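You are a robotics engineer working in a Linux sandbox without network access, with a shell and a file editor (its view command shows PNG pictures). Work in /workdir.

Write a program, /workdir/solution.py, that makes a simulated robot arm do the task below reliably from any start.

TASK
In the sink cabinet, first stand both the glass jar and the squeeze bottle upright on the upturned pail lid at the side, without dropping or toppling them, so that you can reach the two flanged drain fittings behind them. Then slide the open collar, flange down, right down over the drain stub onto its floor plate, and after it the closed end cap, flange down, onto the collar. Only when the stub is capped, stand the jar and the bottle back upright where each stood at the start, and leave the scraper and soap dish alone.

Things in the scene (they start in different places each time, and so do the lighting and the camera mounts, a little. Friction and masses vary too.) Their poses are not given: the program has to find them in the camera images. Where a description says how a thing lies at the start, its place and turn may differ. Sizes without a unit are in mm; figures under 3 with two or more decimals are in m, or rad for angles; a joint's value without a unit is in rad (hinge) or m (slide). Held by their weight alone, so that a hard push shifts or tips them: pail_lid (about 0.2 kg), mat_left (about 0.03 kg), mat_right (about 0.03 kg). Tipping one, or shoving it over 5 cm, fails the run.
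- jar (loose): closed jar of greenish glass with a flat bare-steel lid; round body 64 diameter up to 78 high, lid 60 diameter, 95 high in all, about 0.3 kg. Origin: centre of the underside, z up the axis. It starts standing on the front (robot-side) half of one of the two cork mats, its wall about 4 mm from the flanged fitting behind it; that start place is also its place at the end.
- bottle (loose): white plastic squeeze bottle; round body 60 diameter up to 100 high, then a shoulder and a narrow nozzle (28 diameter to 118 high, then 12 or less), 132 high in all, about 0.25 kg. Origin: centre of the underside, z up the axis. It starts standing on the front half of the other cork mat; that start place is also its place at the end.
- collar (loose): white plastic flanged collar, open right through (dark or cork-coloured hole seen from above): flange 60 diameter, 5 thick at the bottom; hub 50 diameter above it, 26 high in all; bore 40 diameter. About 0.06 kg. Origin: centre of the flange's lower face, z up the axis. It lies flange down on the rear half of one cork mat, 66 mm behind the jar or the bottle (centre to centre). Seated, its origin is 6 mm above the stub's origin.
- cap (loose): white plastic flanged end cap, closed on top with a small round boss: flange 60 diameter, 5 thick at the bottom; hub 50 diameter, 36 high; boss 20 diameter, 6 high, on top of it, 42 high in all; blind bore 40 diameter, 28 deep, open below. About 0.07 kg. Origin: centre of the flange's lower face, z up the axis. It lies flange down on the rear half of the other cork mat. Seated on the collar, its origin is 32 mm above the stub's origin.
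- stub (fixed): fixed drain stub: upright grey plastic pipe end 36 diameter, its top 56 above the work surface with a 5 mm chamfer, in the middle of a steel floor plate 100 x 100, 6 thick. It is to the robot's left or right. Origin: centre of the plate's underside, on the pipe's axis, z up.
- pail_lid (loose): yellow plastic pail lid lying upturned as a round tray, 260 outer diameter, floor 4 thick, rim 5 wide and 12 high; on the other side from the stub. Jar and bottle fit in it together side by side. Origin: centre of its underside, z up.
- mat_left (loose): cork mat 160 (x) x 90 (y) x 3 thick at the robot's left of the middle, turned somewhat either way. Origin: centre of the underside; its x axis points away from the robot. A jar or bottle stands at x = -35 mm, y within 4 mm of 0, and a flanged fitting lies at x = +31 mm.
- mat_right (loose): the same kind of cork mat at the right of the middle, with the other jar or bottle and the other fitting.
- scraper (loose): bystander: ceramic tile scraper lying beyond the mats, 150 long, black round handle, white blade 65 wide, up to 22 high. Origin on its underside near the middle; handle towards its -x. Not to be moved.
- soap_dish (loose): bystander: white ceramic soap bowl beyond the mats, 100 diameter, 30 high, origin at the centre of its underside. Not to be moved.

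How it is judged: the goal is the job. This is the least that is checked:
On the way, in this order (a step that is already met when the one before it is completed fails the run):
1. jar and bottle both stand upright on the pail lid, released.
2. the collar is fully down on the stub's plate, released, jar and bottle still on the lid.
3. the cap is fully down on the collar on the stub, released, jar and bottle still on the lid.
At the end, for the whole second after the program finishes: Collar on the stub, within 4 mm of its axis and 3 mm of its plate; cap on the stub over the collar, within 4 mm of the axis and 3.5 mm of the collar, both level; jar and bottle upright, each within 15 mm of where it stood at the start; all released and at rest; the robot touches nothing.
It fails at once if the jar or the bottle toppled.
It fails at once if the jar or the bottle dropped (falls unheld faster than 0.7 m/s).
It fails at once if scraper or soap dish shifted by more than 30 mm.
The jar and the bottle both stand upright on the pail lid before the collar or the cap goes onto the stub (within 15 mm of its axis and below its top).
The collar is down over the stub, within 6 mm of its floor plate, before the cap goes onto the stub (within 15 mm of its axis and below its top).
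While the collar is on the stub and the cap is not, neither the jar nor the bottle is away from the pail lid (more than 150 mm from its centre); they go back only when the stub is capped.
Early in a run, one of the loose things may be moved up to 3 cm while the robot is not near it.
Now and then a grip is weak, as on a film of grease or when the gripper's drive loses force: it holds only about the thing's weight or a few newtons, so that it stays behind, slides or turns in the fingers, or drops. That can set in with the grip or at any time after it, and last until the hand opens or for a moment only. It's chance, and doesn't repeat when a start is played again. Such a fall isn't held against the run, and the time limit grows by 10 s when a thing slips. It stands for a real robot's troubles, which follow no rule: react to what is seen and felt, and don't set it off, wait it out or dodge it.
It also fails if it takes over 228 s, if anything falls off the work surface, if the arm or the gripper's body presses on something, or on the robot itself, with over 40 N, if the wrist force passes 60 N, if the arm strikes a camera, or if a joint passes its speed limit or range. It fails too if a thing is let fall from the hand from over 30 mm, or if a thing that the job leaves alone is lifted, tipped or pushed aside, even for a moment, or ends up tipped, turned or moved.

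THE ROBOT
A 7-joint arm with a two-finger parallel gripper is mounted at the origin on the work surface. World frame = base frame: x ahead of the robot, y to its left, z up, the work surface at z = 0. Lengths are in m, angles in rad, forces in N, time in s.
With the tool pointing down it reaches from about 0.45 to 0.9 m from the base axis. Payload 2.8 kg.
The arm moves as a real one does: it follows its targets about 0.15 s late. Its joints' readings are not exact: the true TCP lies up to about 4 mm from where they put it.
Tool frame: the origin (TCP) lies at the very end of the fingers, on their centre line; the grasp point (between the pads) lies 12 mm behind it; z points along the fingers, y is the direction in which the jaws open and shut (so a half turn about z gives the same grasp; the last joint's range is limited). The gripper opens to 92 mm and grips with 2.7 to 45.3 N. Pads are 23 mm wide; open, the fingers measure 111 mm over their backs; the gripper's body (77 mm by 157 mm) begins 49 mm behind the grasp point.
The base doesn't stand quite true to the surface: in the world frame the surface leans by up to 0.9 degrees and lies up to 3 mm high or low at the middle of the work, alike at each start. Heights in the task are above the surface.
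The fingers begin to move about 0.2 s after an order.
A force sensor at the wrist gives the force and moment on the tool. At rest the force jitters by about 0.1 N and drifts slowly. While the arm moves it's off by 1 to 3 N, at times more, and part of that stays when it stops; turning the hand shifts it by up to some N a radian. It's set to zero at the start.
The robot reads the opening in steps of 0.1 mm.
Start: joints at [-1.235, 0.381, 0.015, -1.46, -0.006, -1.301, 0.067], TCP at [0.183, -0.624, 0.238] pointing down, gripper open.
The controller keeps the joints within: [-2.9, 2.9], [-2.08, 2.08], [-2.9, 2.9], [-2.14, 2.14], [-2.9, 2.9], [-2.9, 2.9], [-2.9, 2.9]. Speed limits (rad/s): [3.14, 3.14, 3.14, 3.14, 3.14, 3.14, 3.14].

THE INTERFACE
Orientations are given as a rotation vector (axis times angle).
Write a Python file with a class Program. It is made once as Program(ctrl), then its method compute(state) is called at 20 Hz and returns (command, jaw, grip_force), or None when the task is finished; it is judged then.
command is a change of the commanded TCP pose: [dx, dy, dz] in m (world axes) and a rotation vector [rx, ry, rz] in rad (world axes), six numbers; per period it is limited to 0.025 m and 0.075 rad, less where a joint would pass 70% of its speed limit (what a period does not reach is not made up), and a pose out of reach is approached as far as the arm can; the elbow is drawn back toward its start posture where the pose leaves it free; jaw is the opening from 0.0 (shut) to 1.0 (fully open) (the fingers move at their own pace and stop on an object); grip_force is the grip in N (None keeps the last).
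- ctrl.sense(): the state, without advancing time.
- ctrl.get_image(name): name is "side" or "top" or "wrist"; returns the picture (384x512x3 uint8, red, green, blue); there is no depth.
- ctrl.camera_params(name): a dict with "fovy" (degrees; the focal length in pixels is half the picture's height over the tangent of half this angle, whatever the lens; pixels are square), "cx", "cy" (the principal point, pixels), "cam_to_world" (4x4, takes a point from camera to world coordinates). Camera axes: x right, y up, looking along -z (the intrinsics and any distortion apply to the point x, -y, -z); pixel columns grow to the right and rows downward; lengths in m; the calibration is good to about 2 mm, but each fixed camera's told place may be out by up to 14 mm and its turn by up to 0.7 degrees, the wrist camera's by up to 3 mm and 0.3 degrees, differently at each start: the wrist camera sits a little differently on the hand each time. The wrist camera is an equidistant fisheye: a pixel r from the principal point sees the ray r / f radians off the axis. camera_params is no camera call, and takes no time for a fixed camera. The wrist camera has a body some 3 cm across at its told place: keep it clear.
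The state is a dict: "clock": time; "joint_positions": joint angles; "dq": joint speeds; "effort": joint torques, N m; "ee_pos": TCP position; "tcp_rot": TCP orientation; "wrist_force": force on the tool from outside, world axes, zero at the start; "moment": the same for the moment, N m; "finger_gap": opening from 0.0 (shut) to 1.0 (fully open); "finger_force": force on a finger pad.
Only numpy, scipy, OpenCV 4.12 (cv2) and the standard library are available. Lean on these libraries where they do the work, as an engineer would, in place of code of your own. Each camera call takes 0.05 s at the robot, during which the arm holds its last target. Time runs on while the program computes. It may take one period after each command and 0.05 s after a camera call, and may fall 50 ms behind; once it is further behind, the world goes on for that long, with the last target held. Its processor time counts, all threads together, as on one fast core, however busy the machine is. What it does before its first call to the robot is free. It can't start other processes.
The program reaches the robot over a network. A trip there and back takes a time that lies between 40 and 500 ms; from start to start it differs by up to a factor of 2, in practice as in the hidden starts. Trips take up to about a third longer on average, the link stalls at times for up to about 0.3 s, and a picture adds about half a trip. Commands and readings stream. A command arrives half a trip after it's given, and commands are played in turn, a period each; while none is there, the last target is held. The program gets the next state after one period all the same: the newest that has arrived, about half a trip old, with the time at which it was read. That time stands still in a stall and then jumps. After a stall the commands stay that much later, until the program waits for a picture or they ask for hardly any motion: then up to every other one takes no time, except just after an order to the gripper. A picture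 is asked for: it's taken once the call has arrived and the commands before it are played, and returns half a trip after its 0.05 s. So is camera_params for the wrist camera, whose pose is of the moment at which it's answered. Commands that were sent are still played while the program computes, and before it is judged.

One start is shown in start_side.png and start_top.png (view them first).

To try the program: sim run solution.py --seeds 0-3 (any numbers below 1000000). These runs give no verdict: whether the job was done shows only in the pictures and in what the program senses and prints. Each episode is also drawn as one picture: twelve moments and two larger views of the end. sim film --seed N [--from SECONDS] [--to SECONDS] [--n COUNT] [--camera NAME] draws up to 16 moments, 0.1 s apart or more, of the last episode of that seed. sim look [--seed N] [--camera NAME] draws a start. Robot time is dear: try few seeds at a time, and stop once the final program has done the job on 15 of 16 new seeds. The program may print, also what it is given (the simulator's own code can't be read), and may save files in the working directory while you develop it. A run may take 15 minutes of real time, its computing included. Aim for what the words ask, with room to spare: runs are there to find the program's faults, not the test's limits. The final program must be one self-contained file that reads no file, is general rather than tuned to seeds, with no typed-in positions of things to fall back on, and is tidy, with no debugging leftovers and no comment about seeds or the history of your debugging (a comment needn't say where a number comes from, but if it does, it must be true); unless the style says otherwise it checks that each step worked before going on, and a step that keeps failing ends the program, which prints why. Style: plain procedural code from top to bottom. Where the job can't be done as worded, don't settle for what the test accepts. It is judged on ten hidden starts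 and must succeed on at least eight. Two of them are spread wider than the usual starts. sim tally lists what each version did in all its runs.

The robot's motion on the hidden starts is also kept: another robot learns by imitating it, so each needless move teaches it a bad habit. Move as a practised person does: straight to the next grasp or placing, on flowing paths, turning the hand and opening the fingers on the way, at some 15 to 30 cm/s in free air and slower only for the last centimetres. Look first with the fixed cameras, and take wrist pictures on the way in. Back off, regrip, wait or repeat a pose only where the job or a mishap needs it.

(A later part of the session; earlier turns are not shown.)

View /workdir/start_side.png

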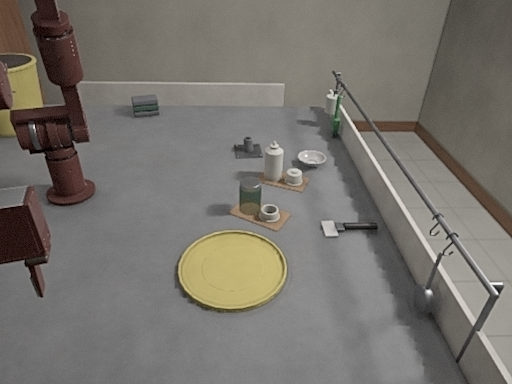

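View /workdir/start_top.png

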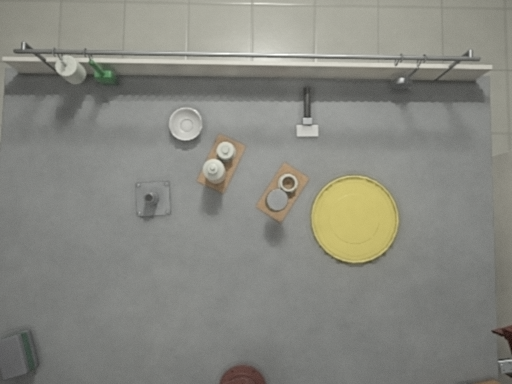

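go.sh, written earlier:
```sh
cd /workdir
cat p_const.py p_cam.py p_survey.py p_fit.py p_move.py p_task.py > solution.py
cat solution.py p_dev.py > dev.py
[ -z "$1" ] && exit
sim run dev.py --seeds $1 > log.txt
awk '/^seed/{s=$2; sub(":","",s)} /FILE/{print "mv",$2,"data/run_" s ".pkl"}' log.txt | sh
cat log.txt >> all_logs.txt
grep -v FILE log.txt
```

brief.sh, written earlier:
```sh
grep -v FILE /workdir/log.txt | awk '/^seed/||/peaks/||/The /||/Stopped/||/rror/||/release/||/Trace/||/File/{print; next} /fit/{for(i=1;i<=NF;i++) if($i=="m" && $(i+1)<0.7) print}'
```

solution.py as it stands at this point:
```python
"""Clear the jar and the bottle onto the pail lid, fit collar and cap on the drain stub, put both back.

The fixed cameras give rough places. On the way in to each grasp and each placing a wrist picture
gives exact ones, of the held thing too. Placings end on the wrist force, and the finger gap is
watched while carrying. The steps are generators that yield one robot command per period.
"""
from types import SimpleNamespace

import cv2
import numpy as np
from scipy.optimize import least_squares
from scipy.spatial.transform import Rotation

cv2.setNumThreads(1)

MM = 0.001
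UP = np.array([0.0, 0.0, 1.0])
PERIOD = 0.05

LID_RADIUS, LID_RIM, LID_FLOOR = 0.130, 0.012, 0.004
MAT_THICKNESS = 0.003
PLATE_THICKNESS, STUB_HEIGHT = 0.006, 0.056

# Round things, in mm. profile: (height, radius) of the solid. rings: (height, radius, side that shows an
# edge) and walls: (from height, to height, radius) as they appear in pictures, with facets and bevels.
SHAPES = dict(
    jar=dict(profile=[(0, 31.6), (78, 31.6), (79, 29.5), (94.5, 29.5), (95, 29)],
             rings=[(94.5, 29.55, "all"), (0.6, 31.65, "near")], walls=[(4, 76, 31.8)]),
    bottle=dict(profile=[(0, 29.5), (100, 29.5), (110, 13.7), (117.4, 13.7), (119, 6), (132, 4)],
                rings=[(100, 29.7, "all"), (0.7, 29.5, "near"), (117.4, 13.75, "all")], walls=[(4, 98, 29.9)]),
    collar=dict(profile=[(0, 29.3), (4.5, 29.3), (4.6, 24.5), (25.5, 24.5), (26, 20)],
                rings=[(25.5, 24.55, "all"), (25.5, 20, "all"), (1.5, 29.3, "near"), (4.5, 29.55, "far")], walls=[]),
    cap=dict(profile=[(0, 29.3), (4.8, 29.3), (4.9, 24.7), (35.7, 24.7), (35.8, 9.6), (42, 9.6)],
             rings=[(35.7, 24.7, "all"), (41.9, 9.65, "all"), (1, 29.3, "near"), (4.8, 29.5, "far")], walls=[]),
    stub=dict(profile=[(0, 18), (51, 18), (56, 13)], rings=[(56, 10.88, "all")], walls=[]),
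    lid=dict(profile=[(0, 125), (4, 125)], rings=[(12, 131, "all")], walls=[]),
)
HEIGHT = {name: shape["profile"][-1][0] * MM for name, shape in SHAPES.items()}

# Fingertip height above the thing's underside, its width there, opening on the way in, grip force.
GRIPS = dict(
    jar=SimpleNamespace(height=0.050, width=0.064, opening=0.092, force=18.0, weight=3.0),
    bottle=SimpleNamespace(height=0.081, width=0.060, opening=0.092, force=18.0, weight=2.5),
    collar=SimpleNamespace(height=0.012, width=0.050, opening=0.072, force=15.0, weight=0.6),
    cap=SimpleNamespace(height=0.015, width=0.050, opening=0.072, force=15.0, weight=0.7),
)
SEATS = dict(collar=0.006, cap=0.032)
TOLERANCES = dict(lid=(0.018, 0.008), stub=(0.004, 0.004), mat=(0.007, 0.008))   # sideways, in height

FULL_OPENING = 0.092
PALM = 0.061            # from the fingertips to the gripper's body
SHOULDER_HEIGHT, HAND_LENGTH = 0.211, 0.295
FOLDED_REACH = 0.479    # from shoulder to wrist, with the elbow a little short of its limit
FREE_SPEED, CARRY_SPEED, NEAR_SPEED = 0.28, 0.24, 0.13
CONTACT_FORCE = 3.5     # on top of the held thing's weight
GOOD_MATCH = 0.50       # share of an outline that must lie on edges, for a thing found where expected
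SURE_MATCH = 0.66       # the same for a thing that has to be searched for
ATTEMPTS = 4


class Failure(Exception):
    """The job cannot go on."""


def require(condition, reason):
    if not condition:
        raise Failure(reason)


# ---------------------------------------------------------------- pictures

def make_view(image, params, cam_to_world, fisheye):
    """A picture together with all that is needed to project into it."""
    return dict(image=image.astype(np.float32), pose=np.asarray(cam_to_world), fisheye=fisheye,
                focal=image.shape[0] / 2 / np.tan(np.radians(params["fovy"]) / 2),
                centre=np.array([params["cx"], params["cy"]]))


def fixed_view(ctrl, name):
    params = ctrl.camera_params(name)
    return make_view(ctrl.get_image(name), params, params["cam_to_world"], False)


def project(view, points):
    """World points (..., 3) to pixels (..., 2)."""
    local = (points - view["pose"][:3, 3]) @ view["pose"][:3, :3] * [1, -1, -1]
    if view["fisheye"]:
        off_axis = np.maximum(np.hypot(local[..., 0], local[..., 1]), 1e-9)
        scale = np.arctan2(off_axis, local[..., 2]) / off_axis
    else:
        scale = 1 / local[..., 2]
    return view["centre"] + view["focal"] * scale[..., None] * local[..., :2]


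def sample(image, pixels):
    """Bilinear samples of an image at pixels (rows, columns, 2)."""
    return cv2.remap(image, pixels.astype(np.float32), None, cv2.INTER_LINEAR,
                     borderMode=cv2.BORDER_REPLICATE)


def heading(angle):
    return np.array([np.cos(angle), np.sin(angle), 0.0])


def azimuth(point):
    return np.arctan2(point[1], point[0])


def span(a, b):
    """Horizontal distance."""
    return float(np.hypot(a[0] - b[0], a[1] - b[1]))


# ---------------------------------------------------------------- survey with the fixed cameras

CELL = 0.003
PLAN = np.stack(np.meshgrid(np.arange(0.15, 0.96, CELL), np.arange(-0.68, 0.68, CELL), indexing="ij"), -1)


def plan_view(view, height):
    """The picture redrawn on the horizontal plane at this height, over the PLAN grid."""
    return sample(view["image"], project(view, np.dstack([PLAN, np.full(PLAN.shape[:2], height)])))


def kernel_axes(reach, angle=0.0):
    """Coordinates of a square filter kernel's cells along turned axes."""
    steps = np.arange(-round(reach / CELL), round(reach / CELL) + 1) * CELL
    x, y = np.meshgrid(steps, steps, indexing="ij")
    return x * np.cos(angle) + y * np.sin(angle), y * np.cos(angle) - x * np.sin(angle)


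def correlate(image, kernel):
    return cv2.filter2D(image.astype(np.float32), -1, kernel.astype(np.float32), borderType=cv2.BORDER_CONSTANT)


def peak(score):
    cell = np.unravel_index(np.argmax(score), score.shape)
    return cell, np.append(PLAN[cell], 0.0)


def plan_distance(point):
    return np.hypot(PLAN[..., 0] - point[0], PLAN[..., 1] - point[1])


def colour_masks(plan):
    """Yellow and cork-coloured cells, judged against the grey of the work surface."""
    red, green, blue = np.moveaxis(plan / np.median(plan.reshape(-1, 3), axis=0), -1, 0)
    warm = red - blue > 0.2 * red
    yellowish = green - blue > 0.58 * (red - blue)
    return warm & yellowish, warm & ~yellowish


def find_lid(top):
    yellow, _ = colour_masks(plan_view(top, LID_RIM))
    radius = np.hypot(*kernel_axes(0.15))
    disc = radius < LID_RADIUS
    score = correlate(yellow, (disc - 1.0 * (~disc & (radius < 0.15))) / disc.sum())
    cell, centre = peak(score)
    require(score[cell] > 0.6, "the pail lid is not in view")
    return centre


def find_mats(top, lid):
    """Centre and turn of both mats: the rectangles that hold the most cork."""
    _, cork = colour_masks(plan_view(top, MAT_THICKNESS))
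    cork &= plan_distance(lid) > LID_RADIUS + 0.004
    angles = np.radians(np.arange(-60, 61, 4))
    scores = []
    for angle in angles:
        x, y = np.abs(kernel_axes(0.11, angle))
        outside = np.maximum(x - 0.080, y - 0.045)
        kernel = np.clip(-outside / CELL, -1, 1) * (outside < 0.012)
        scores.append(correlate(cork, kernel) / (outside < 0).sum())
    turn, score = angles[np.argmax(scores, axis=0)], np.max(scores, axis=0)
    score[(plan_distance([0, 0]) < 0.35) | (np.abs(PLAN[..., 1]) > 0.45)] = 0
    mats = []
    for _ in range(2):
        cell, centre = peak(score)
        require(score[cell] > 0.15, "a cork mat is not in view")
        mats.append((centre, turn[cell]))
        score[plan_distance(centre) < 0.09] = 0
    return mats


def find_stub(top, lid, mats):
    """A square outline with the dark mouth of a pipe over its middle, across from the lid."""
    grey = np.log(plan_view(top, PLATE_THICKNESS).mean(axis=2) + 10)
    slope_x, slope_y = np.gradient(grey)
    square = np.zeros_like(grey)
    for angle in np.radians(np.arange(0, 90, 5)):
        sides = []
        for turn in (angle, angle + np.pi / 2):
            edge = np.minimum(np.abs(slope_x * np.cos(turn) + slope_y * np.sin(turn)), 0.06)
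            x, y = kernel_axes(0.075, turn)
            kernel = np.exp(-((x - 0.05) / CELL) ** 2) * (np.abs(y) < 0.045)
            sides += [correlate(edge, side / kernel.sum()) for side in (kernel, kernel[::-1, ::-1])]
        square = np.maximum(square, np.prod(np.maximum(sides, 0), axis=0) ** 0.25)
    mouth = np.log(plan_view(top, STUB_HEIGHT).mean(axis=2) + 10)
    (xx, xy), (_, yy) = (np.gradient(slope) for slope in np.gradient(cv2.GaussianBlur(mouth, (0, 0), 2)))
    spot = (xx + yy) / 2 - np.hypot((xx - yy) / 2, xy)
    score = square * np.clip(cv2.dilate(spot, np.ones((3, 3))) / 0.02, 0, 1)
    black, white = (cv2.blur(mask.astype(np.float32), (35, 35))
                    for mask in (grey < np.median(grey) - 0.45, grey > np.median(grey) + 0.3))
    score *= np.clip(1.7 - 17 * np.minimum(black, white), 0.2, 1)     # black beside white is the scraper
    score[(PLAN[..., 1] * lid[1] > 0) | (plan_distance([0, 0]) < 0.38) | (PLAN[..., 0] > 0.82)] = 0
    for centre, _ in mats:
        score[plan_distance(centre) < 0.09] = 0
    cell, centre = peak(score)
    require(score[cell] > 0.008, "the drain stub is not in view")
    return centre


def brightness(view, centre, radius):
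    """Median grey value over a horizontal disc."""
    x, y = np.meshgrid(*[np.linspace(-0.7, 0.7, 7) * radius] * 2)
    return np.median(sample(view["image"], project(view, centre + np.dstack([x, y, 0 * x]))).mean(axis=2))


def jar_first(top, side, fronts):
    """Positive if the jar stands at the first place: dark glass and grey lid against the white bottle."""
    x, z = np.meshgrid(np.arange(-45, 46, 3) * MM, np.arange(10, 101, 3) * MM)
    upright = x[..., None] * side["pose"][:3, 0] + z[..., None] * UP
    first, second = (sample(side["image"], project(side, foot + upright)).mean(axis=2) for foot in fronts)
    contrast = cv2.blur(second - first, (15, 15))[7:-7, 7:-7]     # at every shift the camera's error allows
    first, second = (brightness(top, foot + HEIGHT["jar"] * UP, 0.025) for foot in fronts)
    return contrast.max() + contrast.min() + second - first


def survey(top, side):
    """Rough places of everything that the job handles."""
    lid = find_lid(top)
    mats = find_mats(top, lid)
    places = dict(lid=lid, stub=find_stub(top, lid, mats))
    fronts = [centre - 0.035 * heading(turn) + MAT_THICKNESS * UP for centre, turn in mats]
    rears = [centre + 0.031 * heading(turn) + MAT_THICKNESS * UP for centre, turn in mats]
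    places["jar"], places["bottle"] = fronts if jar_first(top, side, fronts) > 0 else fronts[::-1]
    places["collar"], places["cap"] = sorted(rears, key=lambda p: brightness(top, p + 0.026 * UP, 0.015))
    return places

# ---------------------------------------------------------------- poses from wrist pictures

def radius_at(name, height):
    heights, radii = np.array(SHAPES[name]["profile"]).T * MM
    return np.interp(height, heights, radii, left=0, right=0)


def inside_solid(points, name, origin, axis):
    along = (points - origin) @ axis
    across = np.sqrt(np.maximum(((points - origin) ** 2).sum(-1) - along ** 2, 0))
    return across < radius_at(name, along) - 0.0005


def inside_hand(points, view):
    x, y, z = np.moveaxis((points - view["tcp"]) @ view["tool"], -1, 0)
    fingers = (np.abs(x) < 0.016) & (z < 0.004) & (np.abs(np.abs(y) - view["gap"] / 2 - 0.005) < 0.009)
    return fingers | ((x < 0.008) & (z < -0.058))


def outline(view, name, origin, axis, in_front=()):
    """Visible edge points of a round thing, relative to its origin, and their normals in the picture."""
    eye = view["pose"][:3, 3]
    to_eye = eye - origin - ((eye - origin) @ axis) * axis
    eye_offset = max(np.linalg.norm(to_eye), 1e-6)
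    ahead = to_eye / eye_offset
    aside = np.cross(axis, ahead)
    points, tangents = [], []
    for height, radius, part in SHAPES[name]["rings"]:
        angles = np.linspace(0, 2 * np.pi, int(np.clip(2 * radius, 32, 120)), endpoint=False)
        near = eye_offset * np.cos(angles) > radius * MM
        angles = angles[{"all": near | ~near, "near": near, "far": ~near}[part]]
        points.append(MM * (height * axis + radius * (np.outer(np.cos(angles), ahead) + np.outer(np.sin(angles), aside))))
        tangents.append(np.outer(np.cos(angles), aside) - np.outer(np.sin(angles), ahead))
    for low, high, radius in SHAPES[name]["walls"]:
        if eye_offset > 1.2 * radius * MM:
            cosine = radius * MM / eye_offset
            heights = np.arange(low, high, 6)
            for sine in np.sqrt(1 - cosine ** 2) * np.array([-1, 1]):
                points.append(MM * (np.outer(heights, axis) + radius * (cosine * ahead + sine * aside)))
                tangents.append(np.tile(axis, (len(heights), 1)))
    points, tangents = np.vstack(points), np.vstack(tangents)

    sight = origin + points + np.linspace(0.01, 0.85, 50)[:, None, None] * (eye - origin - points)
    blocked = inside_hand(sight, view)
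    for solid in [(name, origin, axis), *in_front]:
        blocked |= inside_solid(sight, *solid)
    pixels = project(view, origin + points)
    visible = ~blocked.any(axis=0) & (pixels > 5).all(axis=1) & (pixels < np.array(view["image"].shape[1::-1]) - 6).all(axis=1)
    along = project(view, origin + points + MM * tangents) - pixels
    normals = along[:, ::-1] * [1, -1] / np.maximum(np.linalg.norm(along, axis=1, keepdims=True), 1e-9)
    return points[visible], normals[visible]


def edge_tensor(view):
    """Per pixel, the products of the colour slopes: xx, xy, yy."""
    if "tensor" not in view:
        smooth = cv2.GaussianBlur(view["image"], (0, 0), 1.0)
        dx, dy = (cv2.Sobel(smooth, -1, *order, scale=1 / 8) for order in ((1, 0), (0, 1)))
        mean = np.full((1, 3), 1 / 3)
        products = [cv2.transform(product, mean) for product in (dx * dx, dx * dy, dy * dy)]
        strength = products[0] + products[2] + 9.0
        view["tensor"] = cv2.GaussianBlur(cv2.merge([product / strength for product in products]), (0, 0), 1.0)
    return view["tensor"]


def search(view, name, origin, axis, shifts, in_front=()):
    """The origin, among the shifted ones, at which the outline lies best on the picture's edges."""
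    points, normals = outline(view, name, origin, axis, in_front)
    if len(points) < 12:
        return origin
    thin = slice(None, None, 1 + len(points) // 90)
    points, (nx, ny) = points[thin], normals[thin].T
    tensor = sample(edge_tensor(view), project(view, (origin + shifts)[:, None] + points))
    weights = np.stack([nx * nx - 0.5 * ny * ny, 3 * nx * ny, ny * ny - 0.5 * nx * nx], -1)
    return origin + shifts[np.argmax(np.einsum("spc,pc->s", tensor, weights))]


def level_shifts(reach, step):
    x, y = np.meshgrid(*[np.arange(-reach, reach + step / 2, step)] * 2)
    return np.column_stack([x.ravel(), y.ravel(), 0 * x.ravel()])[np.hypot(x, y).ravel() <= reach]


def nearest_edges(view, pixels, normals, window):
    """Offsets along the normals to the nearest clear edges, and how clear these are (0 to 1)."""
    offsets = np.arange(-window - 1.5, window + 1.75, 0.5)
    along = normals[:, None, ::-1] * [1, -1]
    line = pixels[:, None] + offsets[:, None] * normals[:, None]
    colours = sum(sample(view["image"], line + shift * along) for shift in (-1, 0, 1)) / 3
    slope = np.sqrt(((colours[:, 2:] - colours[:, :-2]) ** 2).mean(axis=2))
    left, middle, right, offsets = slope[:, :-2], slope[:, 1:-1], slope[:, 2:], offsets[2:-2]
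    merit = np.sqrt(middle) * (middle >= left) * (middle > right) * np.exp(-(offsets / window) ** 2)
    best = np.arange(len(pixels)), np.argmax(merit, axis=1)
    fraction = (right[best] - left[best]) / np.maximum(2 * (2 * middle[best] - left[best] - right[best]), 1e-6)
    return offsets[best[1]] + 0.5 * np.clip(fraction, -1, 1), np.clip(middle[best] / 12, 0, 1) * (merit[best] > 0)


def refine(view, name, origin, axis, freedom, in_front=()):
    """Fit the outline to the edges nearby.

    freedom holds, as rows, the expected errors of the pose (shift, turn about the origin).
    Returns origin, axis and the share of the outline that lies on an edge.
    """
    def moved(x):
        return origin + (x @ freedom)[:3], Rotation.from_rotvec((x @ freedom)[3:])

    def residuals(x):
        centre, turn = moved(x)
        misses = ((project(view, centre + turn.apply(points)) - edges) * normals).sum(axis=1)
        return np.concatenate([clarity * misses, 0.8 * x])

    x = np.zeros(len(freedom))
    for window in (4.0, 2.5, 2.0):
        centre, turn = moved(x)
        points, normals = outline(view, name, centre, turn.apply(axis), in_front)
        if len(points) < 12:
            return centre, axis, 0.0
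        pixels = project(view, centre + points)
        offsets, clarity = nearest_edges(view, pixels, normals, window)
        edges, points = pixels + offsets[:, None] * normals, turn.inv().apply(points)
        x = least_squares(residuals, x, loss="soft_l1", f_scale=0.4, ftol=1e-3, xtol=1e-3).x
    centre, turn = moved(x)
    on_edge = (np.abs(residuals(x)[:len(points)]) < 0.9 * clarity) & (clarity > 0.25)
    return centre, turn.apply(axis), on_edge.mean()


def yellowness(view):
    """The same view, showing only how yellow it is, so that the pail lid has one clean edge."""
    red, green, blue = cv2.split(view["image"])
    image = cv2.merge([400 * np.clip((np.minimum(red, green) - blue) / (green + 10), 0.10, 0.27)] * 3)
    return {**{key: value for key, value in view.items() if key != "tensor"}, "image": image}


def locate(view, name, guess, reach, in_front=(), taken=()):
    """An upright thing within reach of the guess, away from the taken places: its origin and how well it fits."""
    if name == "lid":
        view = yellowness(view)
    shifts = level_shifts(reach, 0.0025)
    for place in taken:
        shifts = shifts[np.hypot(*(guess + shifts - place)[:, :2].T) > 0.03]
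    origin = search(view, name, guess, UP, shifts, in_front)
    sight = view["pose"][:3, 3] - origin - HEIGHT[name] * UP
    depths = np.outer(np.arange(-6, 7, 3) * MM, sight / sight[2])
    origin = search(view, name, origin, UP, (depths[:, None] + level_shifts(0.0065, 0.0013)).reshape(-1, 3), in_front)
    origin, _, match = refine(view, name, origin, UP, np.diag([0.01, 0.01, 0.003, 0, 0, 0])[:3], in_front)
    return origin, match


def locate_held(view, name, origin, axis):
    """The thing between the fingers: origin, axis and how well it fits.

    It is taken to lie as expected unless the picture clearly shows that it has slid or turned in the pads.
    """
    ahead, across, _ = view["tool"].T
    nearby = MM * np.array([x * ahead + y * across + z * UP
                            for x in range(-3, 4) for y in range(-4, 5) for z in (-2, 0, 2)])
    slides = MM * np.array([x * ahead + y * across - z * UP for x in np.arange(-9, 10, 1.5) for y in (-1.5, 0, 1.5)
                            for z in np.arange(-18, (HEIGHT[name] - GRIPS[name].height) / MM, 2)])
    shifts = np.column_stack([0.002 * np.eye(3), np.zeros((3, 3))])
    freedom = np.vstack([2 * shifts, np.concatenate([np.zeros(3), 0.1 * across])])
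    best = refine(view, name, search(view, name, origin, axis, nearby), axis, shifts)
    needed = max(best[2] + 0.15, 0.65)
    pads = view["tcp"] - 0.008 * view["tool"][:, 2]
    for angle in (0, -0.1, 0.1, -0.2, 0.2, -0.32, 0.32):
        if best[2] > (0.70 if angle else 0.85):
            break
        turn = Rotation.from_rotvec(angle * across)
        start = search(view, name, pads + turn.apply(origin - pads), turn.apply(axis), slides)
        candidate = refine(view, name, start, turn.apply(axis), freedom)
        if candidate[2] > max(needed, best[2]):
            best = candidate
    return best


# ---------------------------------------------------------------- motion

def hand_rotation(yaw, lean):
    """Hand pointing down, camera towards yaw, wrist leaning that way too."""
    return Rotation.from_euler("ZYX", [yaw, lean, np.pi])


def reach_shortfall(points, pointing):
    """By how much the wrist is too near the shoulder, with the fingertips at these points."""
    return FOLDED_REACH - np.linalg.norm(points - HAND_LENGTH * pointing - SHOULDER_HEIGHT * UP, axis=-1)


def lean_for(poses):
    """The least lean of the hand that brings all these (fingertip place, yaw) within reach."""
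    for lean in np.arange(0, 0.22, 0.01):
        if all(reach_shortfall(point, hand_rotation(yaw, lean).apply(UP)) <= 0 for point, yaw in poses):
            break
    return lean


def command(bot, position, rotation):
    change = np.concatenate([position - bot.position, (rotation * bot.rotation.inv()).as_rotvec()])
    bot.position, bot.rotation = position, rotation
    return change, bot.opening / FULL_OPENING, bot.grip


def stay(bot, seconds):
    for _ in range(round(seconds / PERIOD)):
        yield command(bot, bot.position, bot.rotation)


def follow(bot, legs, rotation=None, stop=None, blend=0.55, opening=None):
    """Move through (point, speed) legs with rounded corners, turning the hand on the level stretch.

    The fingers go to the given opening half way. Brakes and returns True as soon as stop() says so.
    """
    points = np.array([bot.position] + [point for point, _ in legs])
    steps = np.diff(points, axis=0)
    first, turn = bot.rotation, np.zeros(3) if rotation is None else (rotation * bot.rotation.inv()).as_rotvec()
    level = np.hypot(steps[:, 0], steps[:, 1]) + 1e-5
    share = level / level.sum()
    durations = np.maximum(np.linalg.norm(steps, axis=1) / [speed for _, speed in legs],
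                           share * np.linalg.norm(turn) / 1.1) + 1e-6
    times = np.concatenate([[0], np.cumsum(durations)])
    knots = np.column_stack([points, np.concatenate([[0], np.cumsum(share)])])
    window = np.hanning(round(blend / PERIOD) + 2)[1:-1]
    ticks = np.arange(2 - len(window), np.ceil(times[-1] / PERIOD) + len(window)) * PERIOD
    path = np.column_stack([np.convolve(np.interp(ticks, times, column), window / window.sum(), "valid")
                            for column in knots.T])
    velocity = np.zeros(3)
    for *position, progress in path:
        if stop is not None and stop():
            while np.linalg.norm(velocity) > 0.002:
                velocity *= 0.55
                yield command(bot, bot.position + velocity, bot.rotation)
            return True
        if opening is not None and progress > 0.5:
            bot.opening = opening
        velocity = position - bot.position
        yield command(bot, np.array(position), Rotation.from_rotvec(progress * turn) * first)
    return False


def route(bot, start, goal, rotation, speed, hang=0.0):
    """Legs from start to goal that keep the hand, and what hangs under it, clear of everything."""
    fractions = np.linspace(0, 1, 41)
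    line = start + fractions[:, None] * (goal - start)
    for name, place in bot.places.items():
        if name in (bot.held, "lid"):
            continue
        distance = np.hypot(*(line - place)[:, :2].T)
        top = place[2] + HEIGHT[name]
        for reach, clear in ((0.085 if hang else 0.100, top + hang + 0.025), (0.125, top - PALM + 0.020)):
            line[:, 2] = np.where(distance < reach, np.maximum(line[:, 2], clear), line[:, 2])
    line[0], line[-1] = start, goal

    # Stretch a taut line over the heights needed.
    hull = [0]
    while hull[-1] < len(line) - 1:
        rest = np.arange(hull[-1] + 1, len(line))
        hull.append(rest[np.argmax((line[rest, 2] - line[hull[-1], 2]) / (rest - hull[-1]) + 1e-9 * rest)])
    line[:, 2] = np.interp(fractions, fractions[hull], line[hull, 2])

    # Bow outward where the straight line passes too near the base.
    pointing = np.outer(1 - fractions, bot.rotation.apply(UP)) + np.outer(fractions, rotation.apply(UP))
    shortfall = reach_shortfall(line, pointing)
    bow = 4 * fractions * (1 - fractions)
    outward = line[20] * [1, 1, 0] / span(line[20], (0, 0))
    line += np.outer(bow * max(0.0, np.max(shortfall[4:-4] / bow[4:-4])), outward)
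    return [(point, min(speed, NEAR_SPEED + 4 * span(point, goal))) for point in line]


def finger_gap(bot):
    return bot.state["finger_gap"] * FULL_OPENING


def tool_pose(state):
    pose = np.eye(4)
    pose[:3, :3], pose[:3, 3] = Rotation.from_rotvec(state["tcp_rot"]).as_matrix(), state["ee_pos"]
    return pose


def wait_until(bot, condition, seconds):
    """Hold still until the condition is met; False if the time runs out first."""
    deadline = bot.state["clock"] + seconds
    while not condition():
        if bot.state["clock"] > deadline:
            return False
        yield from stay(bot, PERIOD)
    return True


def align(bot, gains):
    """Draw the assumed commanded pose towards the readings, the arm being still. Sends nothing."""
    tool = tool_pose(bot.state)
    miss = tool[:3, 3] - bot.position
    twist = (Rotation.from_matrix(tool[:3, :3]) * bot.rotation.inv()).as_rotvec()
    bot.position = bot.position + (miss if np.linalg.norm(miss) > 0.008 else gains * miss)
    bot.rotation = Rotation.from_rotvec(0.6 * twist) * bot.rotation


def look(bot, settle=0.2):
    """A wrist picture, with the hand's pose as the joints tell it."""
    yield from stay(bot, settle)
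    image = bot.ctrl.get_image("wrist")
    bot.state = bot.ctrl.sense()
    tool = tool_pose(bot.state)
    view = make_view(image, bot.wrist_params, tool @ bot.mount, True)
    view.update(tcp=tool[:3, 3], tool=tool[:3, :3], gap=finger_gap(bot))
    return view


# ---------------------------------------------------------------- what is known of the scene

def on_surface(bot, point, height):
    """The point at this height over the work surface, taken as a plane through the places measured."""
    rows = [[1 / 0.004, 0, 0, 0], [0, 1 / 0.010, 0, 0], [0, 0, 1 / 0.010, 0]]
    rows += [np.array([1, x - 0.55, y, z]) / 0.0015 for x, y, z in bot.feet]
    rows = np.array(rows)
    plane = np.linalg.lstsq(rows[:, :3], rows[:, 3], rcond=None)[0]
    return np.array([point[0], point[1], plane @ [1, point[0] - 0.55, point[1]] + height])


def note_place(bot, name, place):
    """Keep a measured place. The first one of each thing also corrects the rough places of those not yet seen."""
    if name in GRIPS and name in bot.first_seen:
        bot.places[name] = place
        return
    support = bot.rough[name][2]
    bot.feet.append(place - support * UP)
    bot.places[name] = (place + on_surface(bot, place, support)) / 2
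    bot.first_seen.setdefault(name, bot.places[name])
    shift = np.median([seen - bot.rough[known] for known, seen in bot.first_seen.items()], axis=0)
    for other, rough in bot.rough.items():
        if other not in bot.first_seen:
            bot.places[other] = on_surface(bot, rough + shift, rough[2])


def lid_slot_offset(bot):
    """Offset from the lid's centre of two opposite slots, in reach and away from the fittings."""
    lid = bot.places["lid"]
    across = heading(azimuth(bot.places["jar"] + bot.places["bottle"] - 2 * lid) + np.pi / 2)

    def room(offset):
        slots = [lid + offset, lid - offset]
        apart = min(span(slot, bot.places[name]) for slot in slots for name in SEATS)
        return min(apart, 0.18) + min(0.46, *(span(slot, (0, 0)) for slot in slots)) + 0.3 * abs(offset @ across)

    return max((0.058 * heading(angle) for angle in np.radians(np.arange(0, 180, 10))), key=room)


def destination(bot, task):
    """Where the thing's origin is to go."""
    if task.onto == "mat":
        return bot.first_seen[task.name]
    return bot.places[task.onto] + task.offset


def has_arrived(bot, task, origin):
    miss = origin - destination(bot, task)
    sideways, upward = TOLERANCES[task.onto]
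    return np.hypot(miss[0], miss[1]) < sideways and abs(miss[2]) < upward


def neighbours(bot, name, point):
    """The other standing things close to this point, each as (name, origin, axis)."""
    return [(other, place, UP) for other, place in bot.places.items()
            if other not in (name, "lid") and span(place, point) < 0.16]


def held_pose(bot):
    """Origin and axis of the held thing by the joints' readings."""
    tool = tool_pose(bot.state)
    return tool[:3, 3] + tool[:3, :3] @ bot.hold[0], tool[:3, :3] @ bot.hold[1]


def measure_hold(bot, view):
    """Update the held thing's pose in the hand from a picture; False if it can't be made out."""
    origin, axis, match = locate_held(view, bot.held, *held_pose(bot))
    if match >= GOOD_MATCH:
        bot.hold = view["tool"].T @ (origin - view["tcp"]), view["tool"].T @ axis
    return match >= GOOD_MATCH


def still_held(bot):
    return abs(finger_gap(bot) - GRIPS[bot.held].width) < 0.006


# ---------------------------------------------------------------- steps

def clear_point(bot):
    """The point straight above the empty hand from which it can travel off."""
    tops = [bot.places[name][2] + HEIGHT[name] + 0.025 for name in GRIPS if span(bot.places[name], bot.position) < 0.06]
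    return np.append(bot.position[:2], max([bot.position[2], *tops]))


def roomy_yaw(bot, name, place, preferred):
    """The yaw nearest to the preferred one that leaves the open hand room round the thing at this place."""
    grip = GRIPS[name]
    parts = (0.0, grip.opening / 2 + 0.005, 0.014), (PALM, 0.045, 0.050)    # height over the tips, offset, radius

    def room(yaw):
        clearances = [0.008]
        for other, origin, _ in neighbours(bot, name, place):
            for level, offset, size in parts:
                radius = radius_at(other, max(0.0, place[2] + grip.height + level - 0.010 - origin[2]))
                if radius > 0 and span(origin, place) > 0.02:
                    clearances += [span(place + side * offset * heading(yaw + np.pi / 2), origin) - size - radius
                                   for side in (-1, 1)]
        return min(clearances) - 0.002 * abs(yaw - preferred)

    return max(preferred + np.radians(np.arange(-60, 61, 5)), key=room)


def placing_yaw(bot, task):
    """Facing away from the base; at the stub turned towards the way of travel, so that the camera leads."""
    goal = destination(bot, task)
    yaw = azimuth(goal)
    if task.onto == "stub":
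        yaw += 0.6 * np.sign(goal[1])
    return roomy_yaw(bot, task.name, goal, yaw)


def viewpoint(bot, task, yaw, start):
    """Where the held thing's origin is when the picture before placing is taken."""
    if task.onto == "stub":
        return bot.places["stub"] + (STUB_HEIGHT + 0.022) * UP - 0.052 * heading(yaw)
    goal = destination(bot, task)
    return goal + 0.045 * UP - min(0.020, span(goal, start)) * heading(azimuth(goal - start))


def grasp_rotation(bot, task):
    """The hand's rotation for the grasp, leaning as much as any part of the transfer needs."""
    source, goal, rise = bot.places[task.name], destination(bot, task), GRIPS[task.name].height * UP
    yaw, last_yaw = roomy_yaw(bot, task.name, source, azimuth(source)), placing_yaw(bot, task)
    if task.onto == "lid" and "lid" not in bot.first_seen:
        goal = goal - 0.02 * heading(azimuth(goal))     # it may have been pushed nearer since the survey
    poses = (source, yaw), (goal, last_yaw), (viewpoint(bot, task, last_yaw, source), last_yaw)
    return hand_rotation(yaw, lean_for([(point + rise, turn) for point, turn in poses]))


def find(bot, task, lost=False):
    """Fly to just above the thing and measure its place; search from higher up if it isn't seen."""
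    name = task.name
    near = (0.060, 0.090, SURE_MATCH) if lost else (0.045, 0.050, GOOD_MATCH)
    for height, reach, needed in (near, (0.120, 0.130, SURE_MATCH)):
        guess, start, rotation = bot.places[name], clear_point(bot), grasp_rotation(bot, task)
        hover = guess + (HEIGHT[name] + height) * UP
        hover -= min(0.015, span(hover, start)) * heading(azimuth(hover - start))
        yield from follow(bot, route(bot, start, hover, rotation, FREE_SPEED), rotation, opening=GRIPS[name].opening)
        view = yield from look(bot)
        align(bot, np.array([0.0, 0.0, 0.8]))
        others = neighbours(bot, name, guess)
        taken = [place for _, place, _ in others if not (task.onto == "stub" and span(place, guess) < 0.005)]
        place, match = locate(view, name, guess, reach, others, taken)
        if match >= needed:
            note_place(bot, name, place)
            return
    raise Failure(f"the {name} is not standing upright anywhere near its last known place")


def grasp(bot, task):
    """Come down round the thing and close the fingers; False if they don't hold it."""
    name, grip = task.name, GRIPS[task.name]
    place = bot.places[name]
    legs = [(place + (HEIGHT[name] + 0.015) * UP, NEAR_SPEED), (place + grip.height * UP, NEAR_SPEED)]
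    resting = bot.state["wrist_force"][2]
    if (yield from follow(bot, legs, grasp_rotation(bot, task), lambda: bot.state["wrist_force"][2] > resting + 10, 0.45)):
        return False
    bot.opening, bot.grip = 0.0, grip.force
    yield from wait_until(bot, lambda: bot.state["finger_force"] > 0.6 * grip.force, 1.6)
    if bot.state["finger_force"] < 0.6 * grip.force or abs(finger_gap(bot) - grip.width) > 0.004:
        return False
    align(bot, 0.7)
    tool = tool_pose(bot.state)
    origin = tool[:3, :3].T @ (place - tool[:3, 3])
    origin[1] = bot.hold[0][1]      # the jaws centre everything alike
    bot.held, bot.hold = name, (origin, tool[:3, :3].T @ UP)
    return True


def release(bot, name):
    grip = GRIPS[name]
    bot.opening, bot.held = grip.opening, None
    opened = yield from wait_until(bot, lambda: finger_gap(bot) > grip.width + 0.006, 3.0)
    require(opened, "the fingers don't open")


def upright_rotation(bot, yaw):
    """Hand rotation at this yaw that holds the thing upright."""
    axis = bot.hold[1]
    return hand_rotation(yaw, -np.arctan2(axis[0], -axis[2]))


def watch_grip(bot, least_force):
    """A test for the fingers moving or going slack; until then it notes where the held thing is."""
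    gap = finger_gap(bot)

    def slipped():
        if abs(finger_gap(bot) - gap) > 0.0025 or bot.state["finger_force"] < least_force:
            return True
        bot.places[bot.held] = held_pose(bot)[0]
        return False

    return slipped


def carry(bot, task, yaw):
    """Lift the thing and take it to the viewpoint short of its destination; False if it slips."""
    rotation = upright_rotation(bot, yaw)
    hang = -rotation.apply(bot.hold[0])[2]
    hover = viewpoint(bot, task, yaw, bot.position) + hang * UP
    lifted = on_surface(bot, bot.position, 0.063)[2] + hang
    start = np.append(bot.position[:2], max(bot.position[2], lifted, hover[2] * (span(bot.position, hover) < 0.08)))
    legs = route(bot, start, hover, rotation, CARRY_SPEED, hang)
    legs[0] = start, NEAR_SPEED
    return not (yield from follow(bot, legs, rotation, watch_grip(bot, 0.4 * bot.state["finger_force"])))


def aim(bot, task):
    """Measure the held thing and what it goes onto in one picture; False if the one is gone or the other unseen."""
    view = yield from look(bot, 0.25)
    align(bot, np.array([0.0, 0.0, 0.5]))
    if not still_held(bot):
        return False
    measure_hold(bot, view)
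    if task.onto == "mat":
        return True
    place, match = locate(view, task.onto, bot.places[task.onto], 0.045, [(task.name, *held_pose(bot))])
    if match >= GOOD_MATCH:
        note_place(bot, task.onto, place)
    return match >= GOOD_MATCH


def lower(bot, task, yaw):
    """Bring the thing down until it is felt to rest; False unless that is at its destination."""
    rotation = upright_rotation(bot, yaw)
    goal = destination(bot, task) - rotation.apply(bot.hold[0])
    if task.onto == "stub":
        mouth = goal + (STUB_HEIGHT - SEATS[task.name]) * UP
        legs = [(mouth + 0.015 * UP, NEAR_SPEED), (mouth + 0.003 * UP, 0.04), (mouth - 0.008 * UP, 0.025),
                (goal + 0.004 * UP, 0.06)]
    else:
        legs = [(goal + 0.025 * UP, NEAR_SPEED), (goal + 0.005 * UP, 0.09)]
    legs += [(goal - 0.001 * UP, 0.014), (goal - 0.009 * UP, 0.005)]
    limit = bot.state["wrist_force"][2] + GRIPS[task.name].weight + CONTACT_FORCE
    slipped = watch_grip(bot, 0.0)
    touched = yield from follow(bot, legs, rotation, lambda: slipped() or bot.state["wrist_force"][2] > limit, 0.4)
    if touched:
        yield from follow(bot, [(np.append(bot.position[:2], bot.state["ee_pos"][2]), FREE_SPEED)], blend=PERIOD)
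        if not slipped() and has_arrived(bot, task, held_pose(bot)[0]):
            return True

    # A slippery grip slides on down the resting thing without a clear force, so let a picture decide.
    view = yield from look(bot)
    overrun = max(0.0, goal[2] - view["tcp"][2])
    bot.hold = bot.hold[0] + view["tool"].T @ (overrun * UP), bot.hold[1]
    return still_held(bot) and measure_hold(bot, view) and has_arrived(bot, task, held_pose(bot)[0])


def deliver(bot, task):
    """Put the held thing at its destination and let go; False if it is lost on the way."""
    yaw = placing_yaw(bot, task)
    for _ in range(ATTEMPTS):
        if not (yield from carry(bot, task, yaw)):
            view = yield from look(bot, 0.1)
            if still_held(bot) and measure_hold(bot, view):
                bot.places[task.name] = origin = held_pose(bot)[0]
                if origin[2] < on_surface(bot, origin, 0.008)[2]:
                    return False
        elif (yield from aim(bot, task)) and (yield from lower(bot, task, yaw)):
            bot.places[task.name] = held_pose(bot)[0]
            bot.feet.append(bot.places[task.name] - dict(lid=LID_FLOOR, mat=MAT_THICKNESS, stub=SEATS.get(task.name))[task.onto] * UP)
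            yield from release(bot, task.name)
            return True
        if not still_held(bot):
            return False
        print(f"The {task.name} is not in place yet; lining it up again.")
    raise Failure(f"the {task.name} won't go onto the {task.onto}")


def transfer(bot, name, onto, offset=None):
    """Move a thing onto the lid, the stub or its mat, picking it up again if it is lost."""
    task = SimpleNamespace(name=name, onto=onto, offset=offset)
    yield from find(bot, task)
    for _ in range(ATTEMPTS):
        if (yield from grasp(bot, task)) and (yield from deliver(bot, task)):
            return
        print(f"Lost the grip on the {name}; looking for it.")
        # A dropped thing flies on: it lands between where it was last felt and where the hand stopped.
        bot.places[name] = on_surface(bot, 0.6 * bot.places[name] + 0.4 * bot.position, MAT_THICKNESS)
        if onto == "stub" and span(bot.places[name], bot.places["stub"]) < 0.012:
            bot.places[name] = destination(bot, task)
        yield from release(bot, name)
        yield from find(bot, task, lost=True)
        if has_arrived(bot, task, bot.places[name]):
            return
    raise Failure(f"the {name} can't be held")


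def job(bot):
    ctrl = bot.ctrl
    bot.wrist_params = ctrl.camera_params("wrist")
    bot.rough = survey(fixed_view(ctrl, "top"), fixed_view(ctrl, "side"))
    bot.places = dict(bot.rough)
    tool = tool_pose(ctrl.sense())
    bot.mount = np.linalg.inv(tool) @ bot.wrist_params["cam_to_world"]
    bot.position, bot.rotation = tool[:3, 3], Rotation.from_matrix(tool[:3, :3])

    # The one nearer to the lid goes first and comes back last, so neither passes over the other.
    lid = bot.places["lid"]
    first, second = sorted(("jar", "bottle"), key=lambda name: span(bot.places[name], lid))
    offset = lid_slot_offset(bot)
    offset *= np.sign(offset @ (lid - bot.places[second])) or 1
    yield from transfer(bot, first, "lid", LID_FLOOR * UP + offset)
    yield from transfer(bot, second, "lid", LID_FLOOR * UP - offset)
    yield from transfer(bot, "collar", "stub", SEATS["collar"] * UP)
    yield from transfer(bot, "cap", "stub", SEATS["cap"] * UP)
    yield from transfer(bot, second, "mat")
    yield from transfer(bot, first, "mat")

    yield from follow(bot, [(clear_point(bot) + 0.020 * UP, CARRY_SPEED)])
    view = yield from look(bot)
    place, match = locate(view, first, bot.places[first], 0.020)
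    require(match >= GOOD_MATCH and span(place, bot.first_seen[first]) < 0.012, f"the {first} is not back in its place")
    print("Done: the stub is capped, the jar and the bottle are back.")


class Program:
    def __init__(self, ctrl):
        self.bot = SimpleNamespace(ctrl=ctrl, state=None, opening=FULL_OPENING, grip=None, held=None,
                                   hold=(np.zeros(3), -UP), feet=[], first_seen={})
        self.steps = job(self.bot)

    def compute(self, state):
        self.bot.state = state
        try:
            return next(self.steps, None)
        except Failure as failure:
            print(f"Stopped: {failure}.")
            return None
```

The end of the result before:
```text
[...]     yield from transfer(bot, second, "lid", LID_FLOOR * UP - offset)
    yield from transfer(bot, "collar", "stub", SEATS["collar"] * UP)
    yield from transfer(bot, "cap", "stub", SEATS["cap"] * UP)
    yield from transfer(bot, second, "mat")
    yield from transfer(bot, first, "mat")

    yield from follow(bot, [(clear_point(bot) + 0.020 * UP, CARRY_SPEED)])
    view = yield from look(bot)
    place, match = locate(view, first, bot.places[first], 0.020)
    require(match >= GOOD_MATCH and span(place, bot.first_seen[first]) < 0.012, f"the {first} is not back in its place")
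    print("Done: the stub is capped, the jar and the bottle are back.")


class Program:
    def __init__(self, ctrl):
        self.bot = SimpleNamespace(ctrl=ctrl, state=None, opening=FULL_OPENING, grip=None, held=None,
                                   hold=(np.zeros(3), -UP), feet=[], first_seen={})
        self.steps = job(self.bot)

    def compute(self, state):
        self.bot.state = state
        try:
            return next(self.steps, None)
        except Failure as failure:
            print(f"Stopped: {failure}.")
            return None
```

```bash
cd /workdir; python3 - <<'E'
def edit(f,pairs):
    s=open(f).read()
    for a,b in pairs:
        assert a in s,(f,a)
        s=s.replace(a,b)
    open(f,'w').write(s)
edit('p_const.py',[("opening on the way in, grip force.","opening on the way in, grip force, weight (N)."),
 ("SEATS = dict(collar=0.006, cap=0.032)","SEATS = dict(collar=0.006, cap=0.032)    # above the stub's origin"),
 ("and the finger gap is\nwatched while carrying.","and the fingers are\nwatched while carrying.")])
edit('p_survey.py',[("    return places\n","    return places\n\n")])
edit('p_fit.py',[
 ("        points.append(MM * (height * axis + radius * (np.outer(np.cos(angles), ahead) + np.outer(np.sin(angles), aside))))\n",
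  "        spokes = np.outer(np.cos(angles), ahead) + np.outer(np.sin(angles), aside)\n        points.append(MM * (height * axis + radius * spokes))\n"),
 ("        tangents.append(np.outer(np.cos(angles), aside) - np.outer(np.sin(angles), ahead))\n","        tangents.append(np.cross(axis, spokes))\n"),
 ('''angles = angles[{"all": near | ~near, "near": near, "far": ~near}[part]]''','''angles = {"all": angles, "near": angles[near], "far": angles[~near]}[part]'''),
 ('''    visible = ~blocked.any(axis=0) & (pixels > 5).all(axis=1) & (pixels < np.array(view["image"].shape[1::-1]) - 6).all(axis=1)
''','''    in_frame = (pixels > 5) & (pixels < np.array(view["image"].shape[1::-1]) - 6)
    visible = in_frame.all(axis=1) & ~blocked.any(axis=0)
''')])
edit('p_task.py',[
 ("    return bot.places[task.onto] + task.offset\n","    return bot.places[task.onto] + task.aside + task.height * UP\n"),
 ('''            bot.feet.append(bot.places[task.name] - dict(lid=LID_FLOOR, mat=MAT_THICKNESS, stub=SEATS.get(task.name))[task.onto] * UP)
''','''            bot.feet.append(bot.places[task.name] - task.height * UP)
'''),
 ('''    resting = bot.state["wrist_force"][2]
    if (yield from follow(bot, legs, grasp_rotation(bot, task), lambda: bot.state["wrist_force"][2] > resting + 10, 0.45)):
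''','''    if (yield from follow(bot, legs, grasp_rotation(bot, task), watch_force(bot, 10.0), blend=0.45)):
'''),
 ('''    limit = bot.state["wrist_force"][2] + GRIPS[task.name].weight + CONTACT_FORCE
    slipped = watch_grip(bot, 0.0)
    touched = yield from follow(bot, legs, rotation, lambda: slipped() or bot.state["wrist_force"][2] > limit, 0.4)
    if touched:
''','''    slipped, pressed = watch_grip(bot, 0.0), watch_force(bot, GRIPS[task.name].weight + CONTACT_FORCE)
    if (yield from follow(bot, legs, rotation, lambda: slipped() or pressed(), blend=0.4)):
'''),
 ('''def watch_grip(bot, least_force):''','''def watch_force(bot, rise):
    """A test for the upward force on the hand having risen by this much since now."""
    limit = bot.state["wrist_force"][2] + rise
    return lambda: bot.state["wrist_force"][2] > limit


def watch_grip(bot, least_force):'''),
 ('''    start = np.append(bot.position[:2], max(bot.position[2], lifted, hover[2] * (span(bot.position, hover) < 0.08)))
''','''    if span(bot.position, hover) < 0.08:
        lifted = max(lifted, hover[2])
    start = np.append(bot.position[:2], max(bot.position[2], lifted))
'''),
 ('''                if origin[2] < on_surface(bot, origin, 0.008)[2]:
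''','''                if origin[2] < on_surface(bot, origin, 0.008)[2]:     # it has stayed behind
'''),
 ('''        print(f"The {task.name} is not in place yet; lining it up again.")''','''        print(f"Still holding the {task.name}; lining it up again.")'''),
 ('''def transfer(bot, name, onto, offset=None):
    """Move a thing onto the lid, the stub or its mat, picking it up again if it is lost."""
    task = SimpleNamespace(name=name, onto=onto, offset=offset)
''','''def let_go(bot, task):
    """After a lost grip, free the hand and note where the thing is likely to be."""
    name, gap = task.name, finger_gap(bot)
    over_stub = task.onto == "stub" and span(bot.position, bot.places["stub"]) < 0.025
    if bot.held and not over_stub and 0.006 < gap < GRIPS[name].width - 0.006:
        # It hangs by its narrow top: bring it down before opening.
        neck = next((height * MM for height, radius in SHAPES[name]["profile"] if 2 * radius * MM < gap + 0.003),
                    HEIGHT[name])
        low = on_surface(bot, bot.position, MAT_THICKNESS + neck + 0.008)
        if low[2] < bot.position[2]:
            yield from follow(bot, [(low, 0.05)], stop=watch_force(bot, 2 * CONTACT_FORCE))
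        bot.places[name] = bot.position

    # A dropped thing flies on: it lands between where it was last felt and where the hand stopped.
    landing = on_surface(bot, 0.6 * bot.places[name] + 0.4 * bot.position, MAT_THICKNESS)
    bot.places[name] = destination(bot, task) if over_stub else landing
    yield from release(bot, name)


def transfer(bot, name, onto, height, aside=0.0):
    """Move a thing onto the lid, the stub or its mat, picking it up again if it is lost.

    There it will stand at this height over the work surface, and this far aside from the lid's centre.
    """
    task = SimpleNamespace(name=name, onto=onto, height=height, aside=aside)
'''),
 ('''        # A dropped thing flies on: it lands between where it was last felt and where the hand stopped.
        bot.places[name] = on_surface(bot, 0.6 * bot.places[name] + 0.4 * bot.position, MAT_THICKNESS)
        if onto == "stub" and span(bot.places[name], bot.places["stub"]) < 0.012:
            bot.places[name] = destination(bot, task)
        yield from release(bot, name)
''','''        yield from let_go(bot, task)
'''),
 ('"lid", LID_FLOOR * UP + offset)','"lid", LID_FLOOR, offset)'),('"lid", LID_FLOOR * UP - offset)','"lid", LID_FLOOR, -offset)'),
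 ('SEATS["collar"] * UP)','SEATS["collar"])'),('SEATS["cap"] * UP)','SEATS["cap"])'),
 ('second, "mat")','second, "mat", MAT_THICKNESS)'),('first, "mat")','first, "mat", MAT_THICKNESS)'),
 ("    # The one nearer to the lid goes first and comes back last, so neither passes over the other.","    # The one nearer to the lid goes first, to the farther slot, and comes back last."),
 ('''        self.bot = SimpleNamespace(ctrl=ctrl, state=None, opening=FULL_OPENING, grip=None, held=None,
                                   hold=(np.zeros(3), -UP), feet=[], first_seen={})
''','''        self.bot = SimpleNamespace(
            ctrl=ctrl, state=None, opening=FULL_OPENING, grip=None,
            held=None, hold=(np.zeros(3), -UP),     # the held thing; its origin and axis in the tool frame
            feet=[],                                # measured points of the work surface
            first_seen={})                          # each thing's place when first measured
'''),
])
E
sh go.sh; awk 'length>120{print FILENAME": "FNR": "length}' solution.py
cat > p_inj.py <<'E'
_P2=Program
class Program(_P2):
    stage=0; open=0; done=False
    def compute(s,st):
        g=GRIPS['cap']
        if s.stage==0: g.height,g.width=0.038,0.020; s.stage=1
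        if s.stage==1 and s.bot.held=='cap': g.height,g.width=0.015,0.050; s.stage=2; print('INJECT cap held by its boss')
        r=_P2.compute(s,st)
        if r is None: return r
        if s.bot.held=='collar' and not s.done and span(s.bot.position,s.bot.places['stub'])<0.002 and s.bot.position[2]<0.066:
            s.done=True; s.open=6; print('INJECT collar dropped on stub')
        if s.open>0:
            s.open-=1; return r[0],0.053/0.092,r[2]
        return r
E
cat dev.py p_inj.py > inj.py; sim run inj.py --seeds 21,22 > log.txt; awk '/^seed/{s=$2; sub(":","",s)} /FILE/{print "mv",$2,"data/run_" s ".pkl"}' log.txt | sh; sed -i 's#/Done/#/Done/||/Still/#' brief.sh; sh brief.sh
```

```text
seed 21: ran (51.19 s, 0.38 s of it while the program computed)
  peaks (forces smoothed over 0.04 s; joint_speed as a share of its limit): {'wrist_N': 33.69, 'joint_speed': 0.3}
       >> release bottle t=11.5 at [ 379.7 -471.9    9.6] miss [ 1.2 -1.8  1.3] F [-0.3  2.   7. ]
       >> release jar t=23.2 at [ 488.3 -510.7    8.8] miss [ 1.2 -1.6  0. ] F [-1.5  2.2  6.4]
    INJECT collar dropped on stub
    Lost the grip on the collar; looking for it.
    INJECT cap held by its boss
    Lost the grip on the cap; looking for it.
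         fit cap [451.3 266.8   2.7] m 0.51 d [-76.3  14.   -0. ]
         fit cap [456.5 268.1  17.2] m 0.45 d [-71.   15.2  14.4]
    Stopped: the cap is not standing upright anywhere near its last known place.
seed 22: ran (80.97 s, 0.68 s of it while the program computed)
  peaks (forces smoothed over 0.04 s; joint_speed as a share of its limit): {'wrist_N': 47.23, 'joint_speed': 0.31}
       >> release bottle t=12.8 at [536.6 420.3  -0.1] miss [ 1.9  0.3 -0.2] F [ 1. -0.  6.]
       >> release jar t=24.6 at [422.  401.    1.7] miss [1.3 0.1 1.4] F [ 0.3 -0.5  8.1]
    INJECT collar dropped on stub
    Lost the grip on the collar; looking for it.
         fit collar [ 469.6 -308.1    0.9] m 0.57 d [-7.   4.2 -7.6]
    Lost the grip on the collar; looking for it.
         fit collar [ 469.5 -310.6    0.9] m 0.65 d [-7.   1.6 -7.6]
    INJECT cap held by its boss
    Lost the grip on the cap; looking for it.
         fit cap [ 459.2 -247.1   -1.6] m 0.58 d [ 2.4 17.  -5.9]
    Lost the grip on the cap; looking for it.
         fit cap [ 461.7 -244.    -1.7] m 0.58 d [ 1.9  3.9 -5.9]
         fit cap [ 461.7 -240.2    1.8] m 0.65 hold [-2.  -0.4 12.9] exp [ 0.5 -0.1 15.6] tilt [-0. -0.]
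         fit cap [ 459.5 -239.5   -0.2] m 0.56 hold [-4.2  0.4 14.9] exp [ 0.5 -0.1 15.6] tilt [ 1.6 -0. ]
         fit cap [ 463.  -239.7    8.9] m 0.67 hold [-1.3 -1.6  5.8] exp [ 0.5 -0.1 15.6] tilt [ 3.2 -0. ]
         fit cap [ 466.8 -244.2    4.7] m 0.60 hold [ 4.5 -0.3  9.9] exp [ 0.5 -0.1 15.6] tilt [-6.4 -0. ]
         fit cap [ 463.3 -239.3   10.4] m 0.59 hold [-1.3 -2.   4.3] exp [ 0.5 -0.1 15.6] tilt [ 9.4 -0. ]
         fit cap [ 465.3 -244.8   -2.9] m 0.47 hold [ 3.7  1.1 17.6] exp [ 0.5 -0.1 15.6] tilt [-10.3  -0. ]
         fit cap [ 461.2 -239.5   -6.7] m 0.49 hold [-2.7 -0.6 21.4] exp [ 0.5 -0.1 15.6] tilt [17.5 -0. ]
         fit cap [ 467.9 -247.2    1.3] m 0.48 hold [ 7.2  1.3 13.4] exp [ 0.5 -0.1 15.6] tilt [-18.8  -0. ]
    Lost the grip on the cap; looking for it.
       >> release cap t=68.6 at [ 461.7 -240.2    1.8] miss [-14.9  72.  -32.7] F [-0.1  0.2  9. ]
         fit cap [ 455.5 -246.7   -0.4] m 0.58 d [-6.8 -5.2 -4.5]
    Lost the grip on the cap; looking for it.
         fit cap [ 448.6 -250.6   -0.1] m 0.54 d [-7.5 -3.6 -4.3]
    Stopped: the cap can't be held.
seed 21 drawn, picture: /workdir/pics/film_112_21.png
seed 22 drawn, picture: /workdir/pics/film_112_22.png
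```

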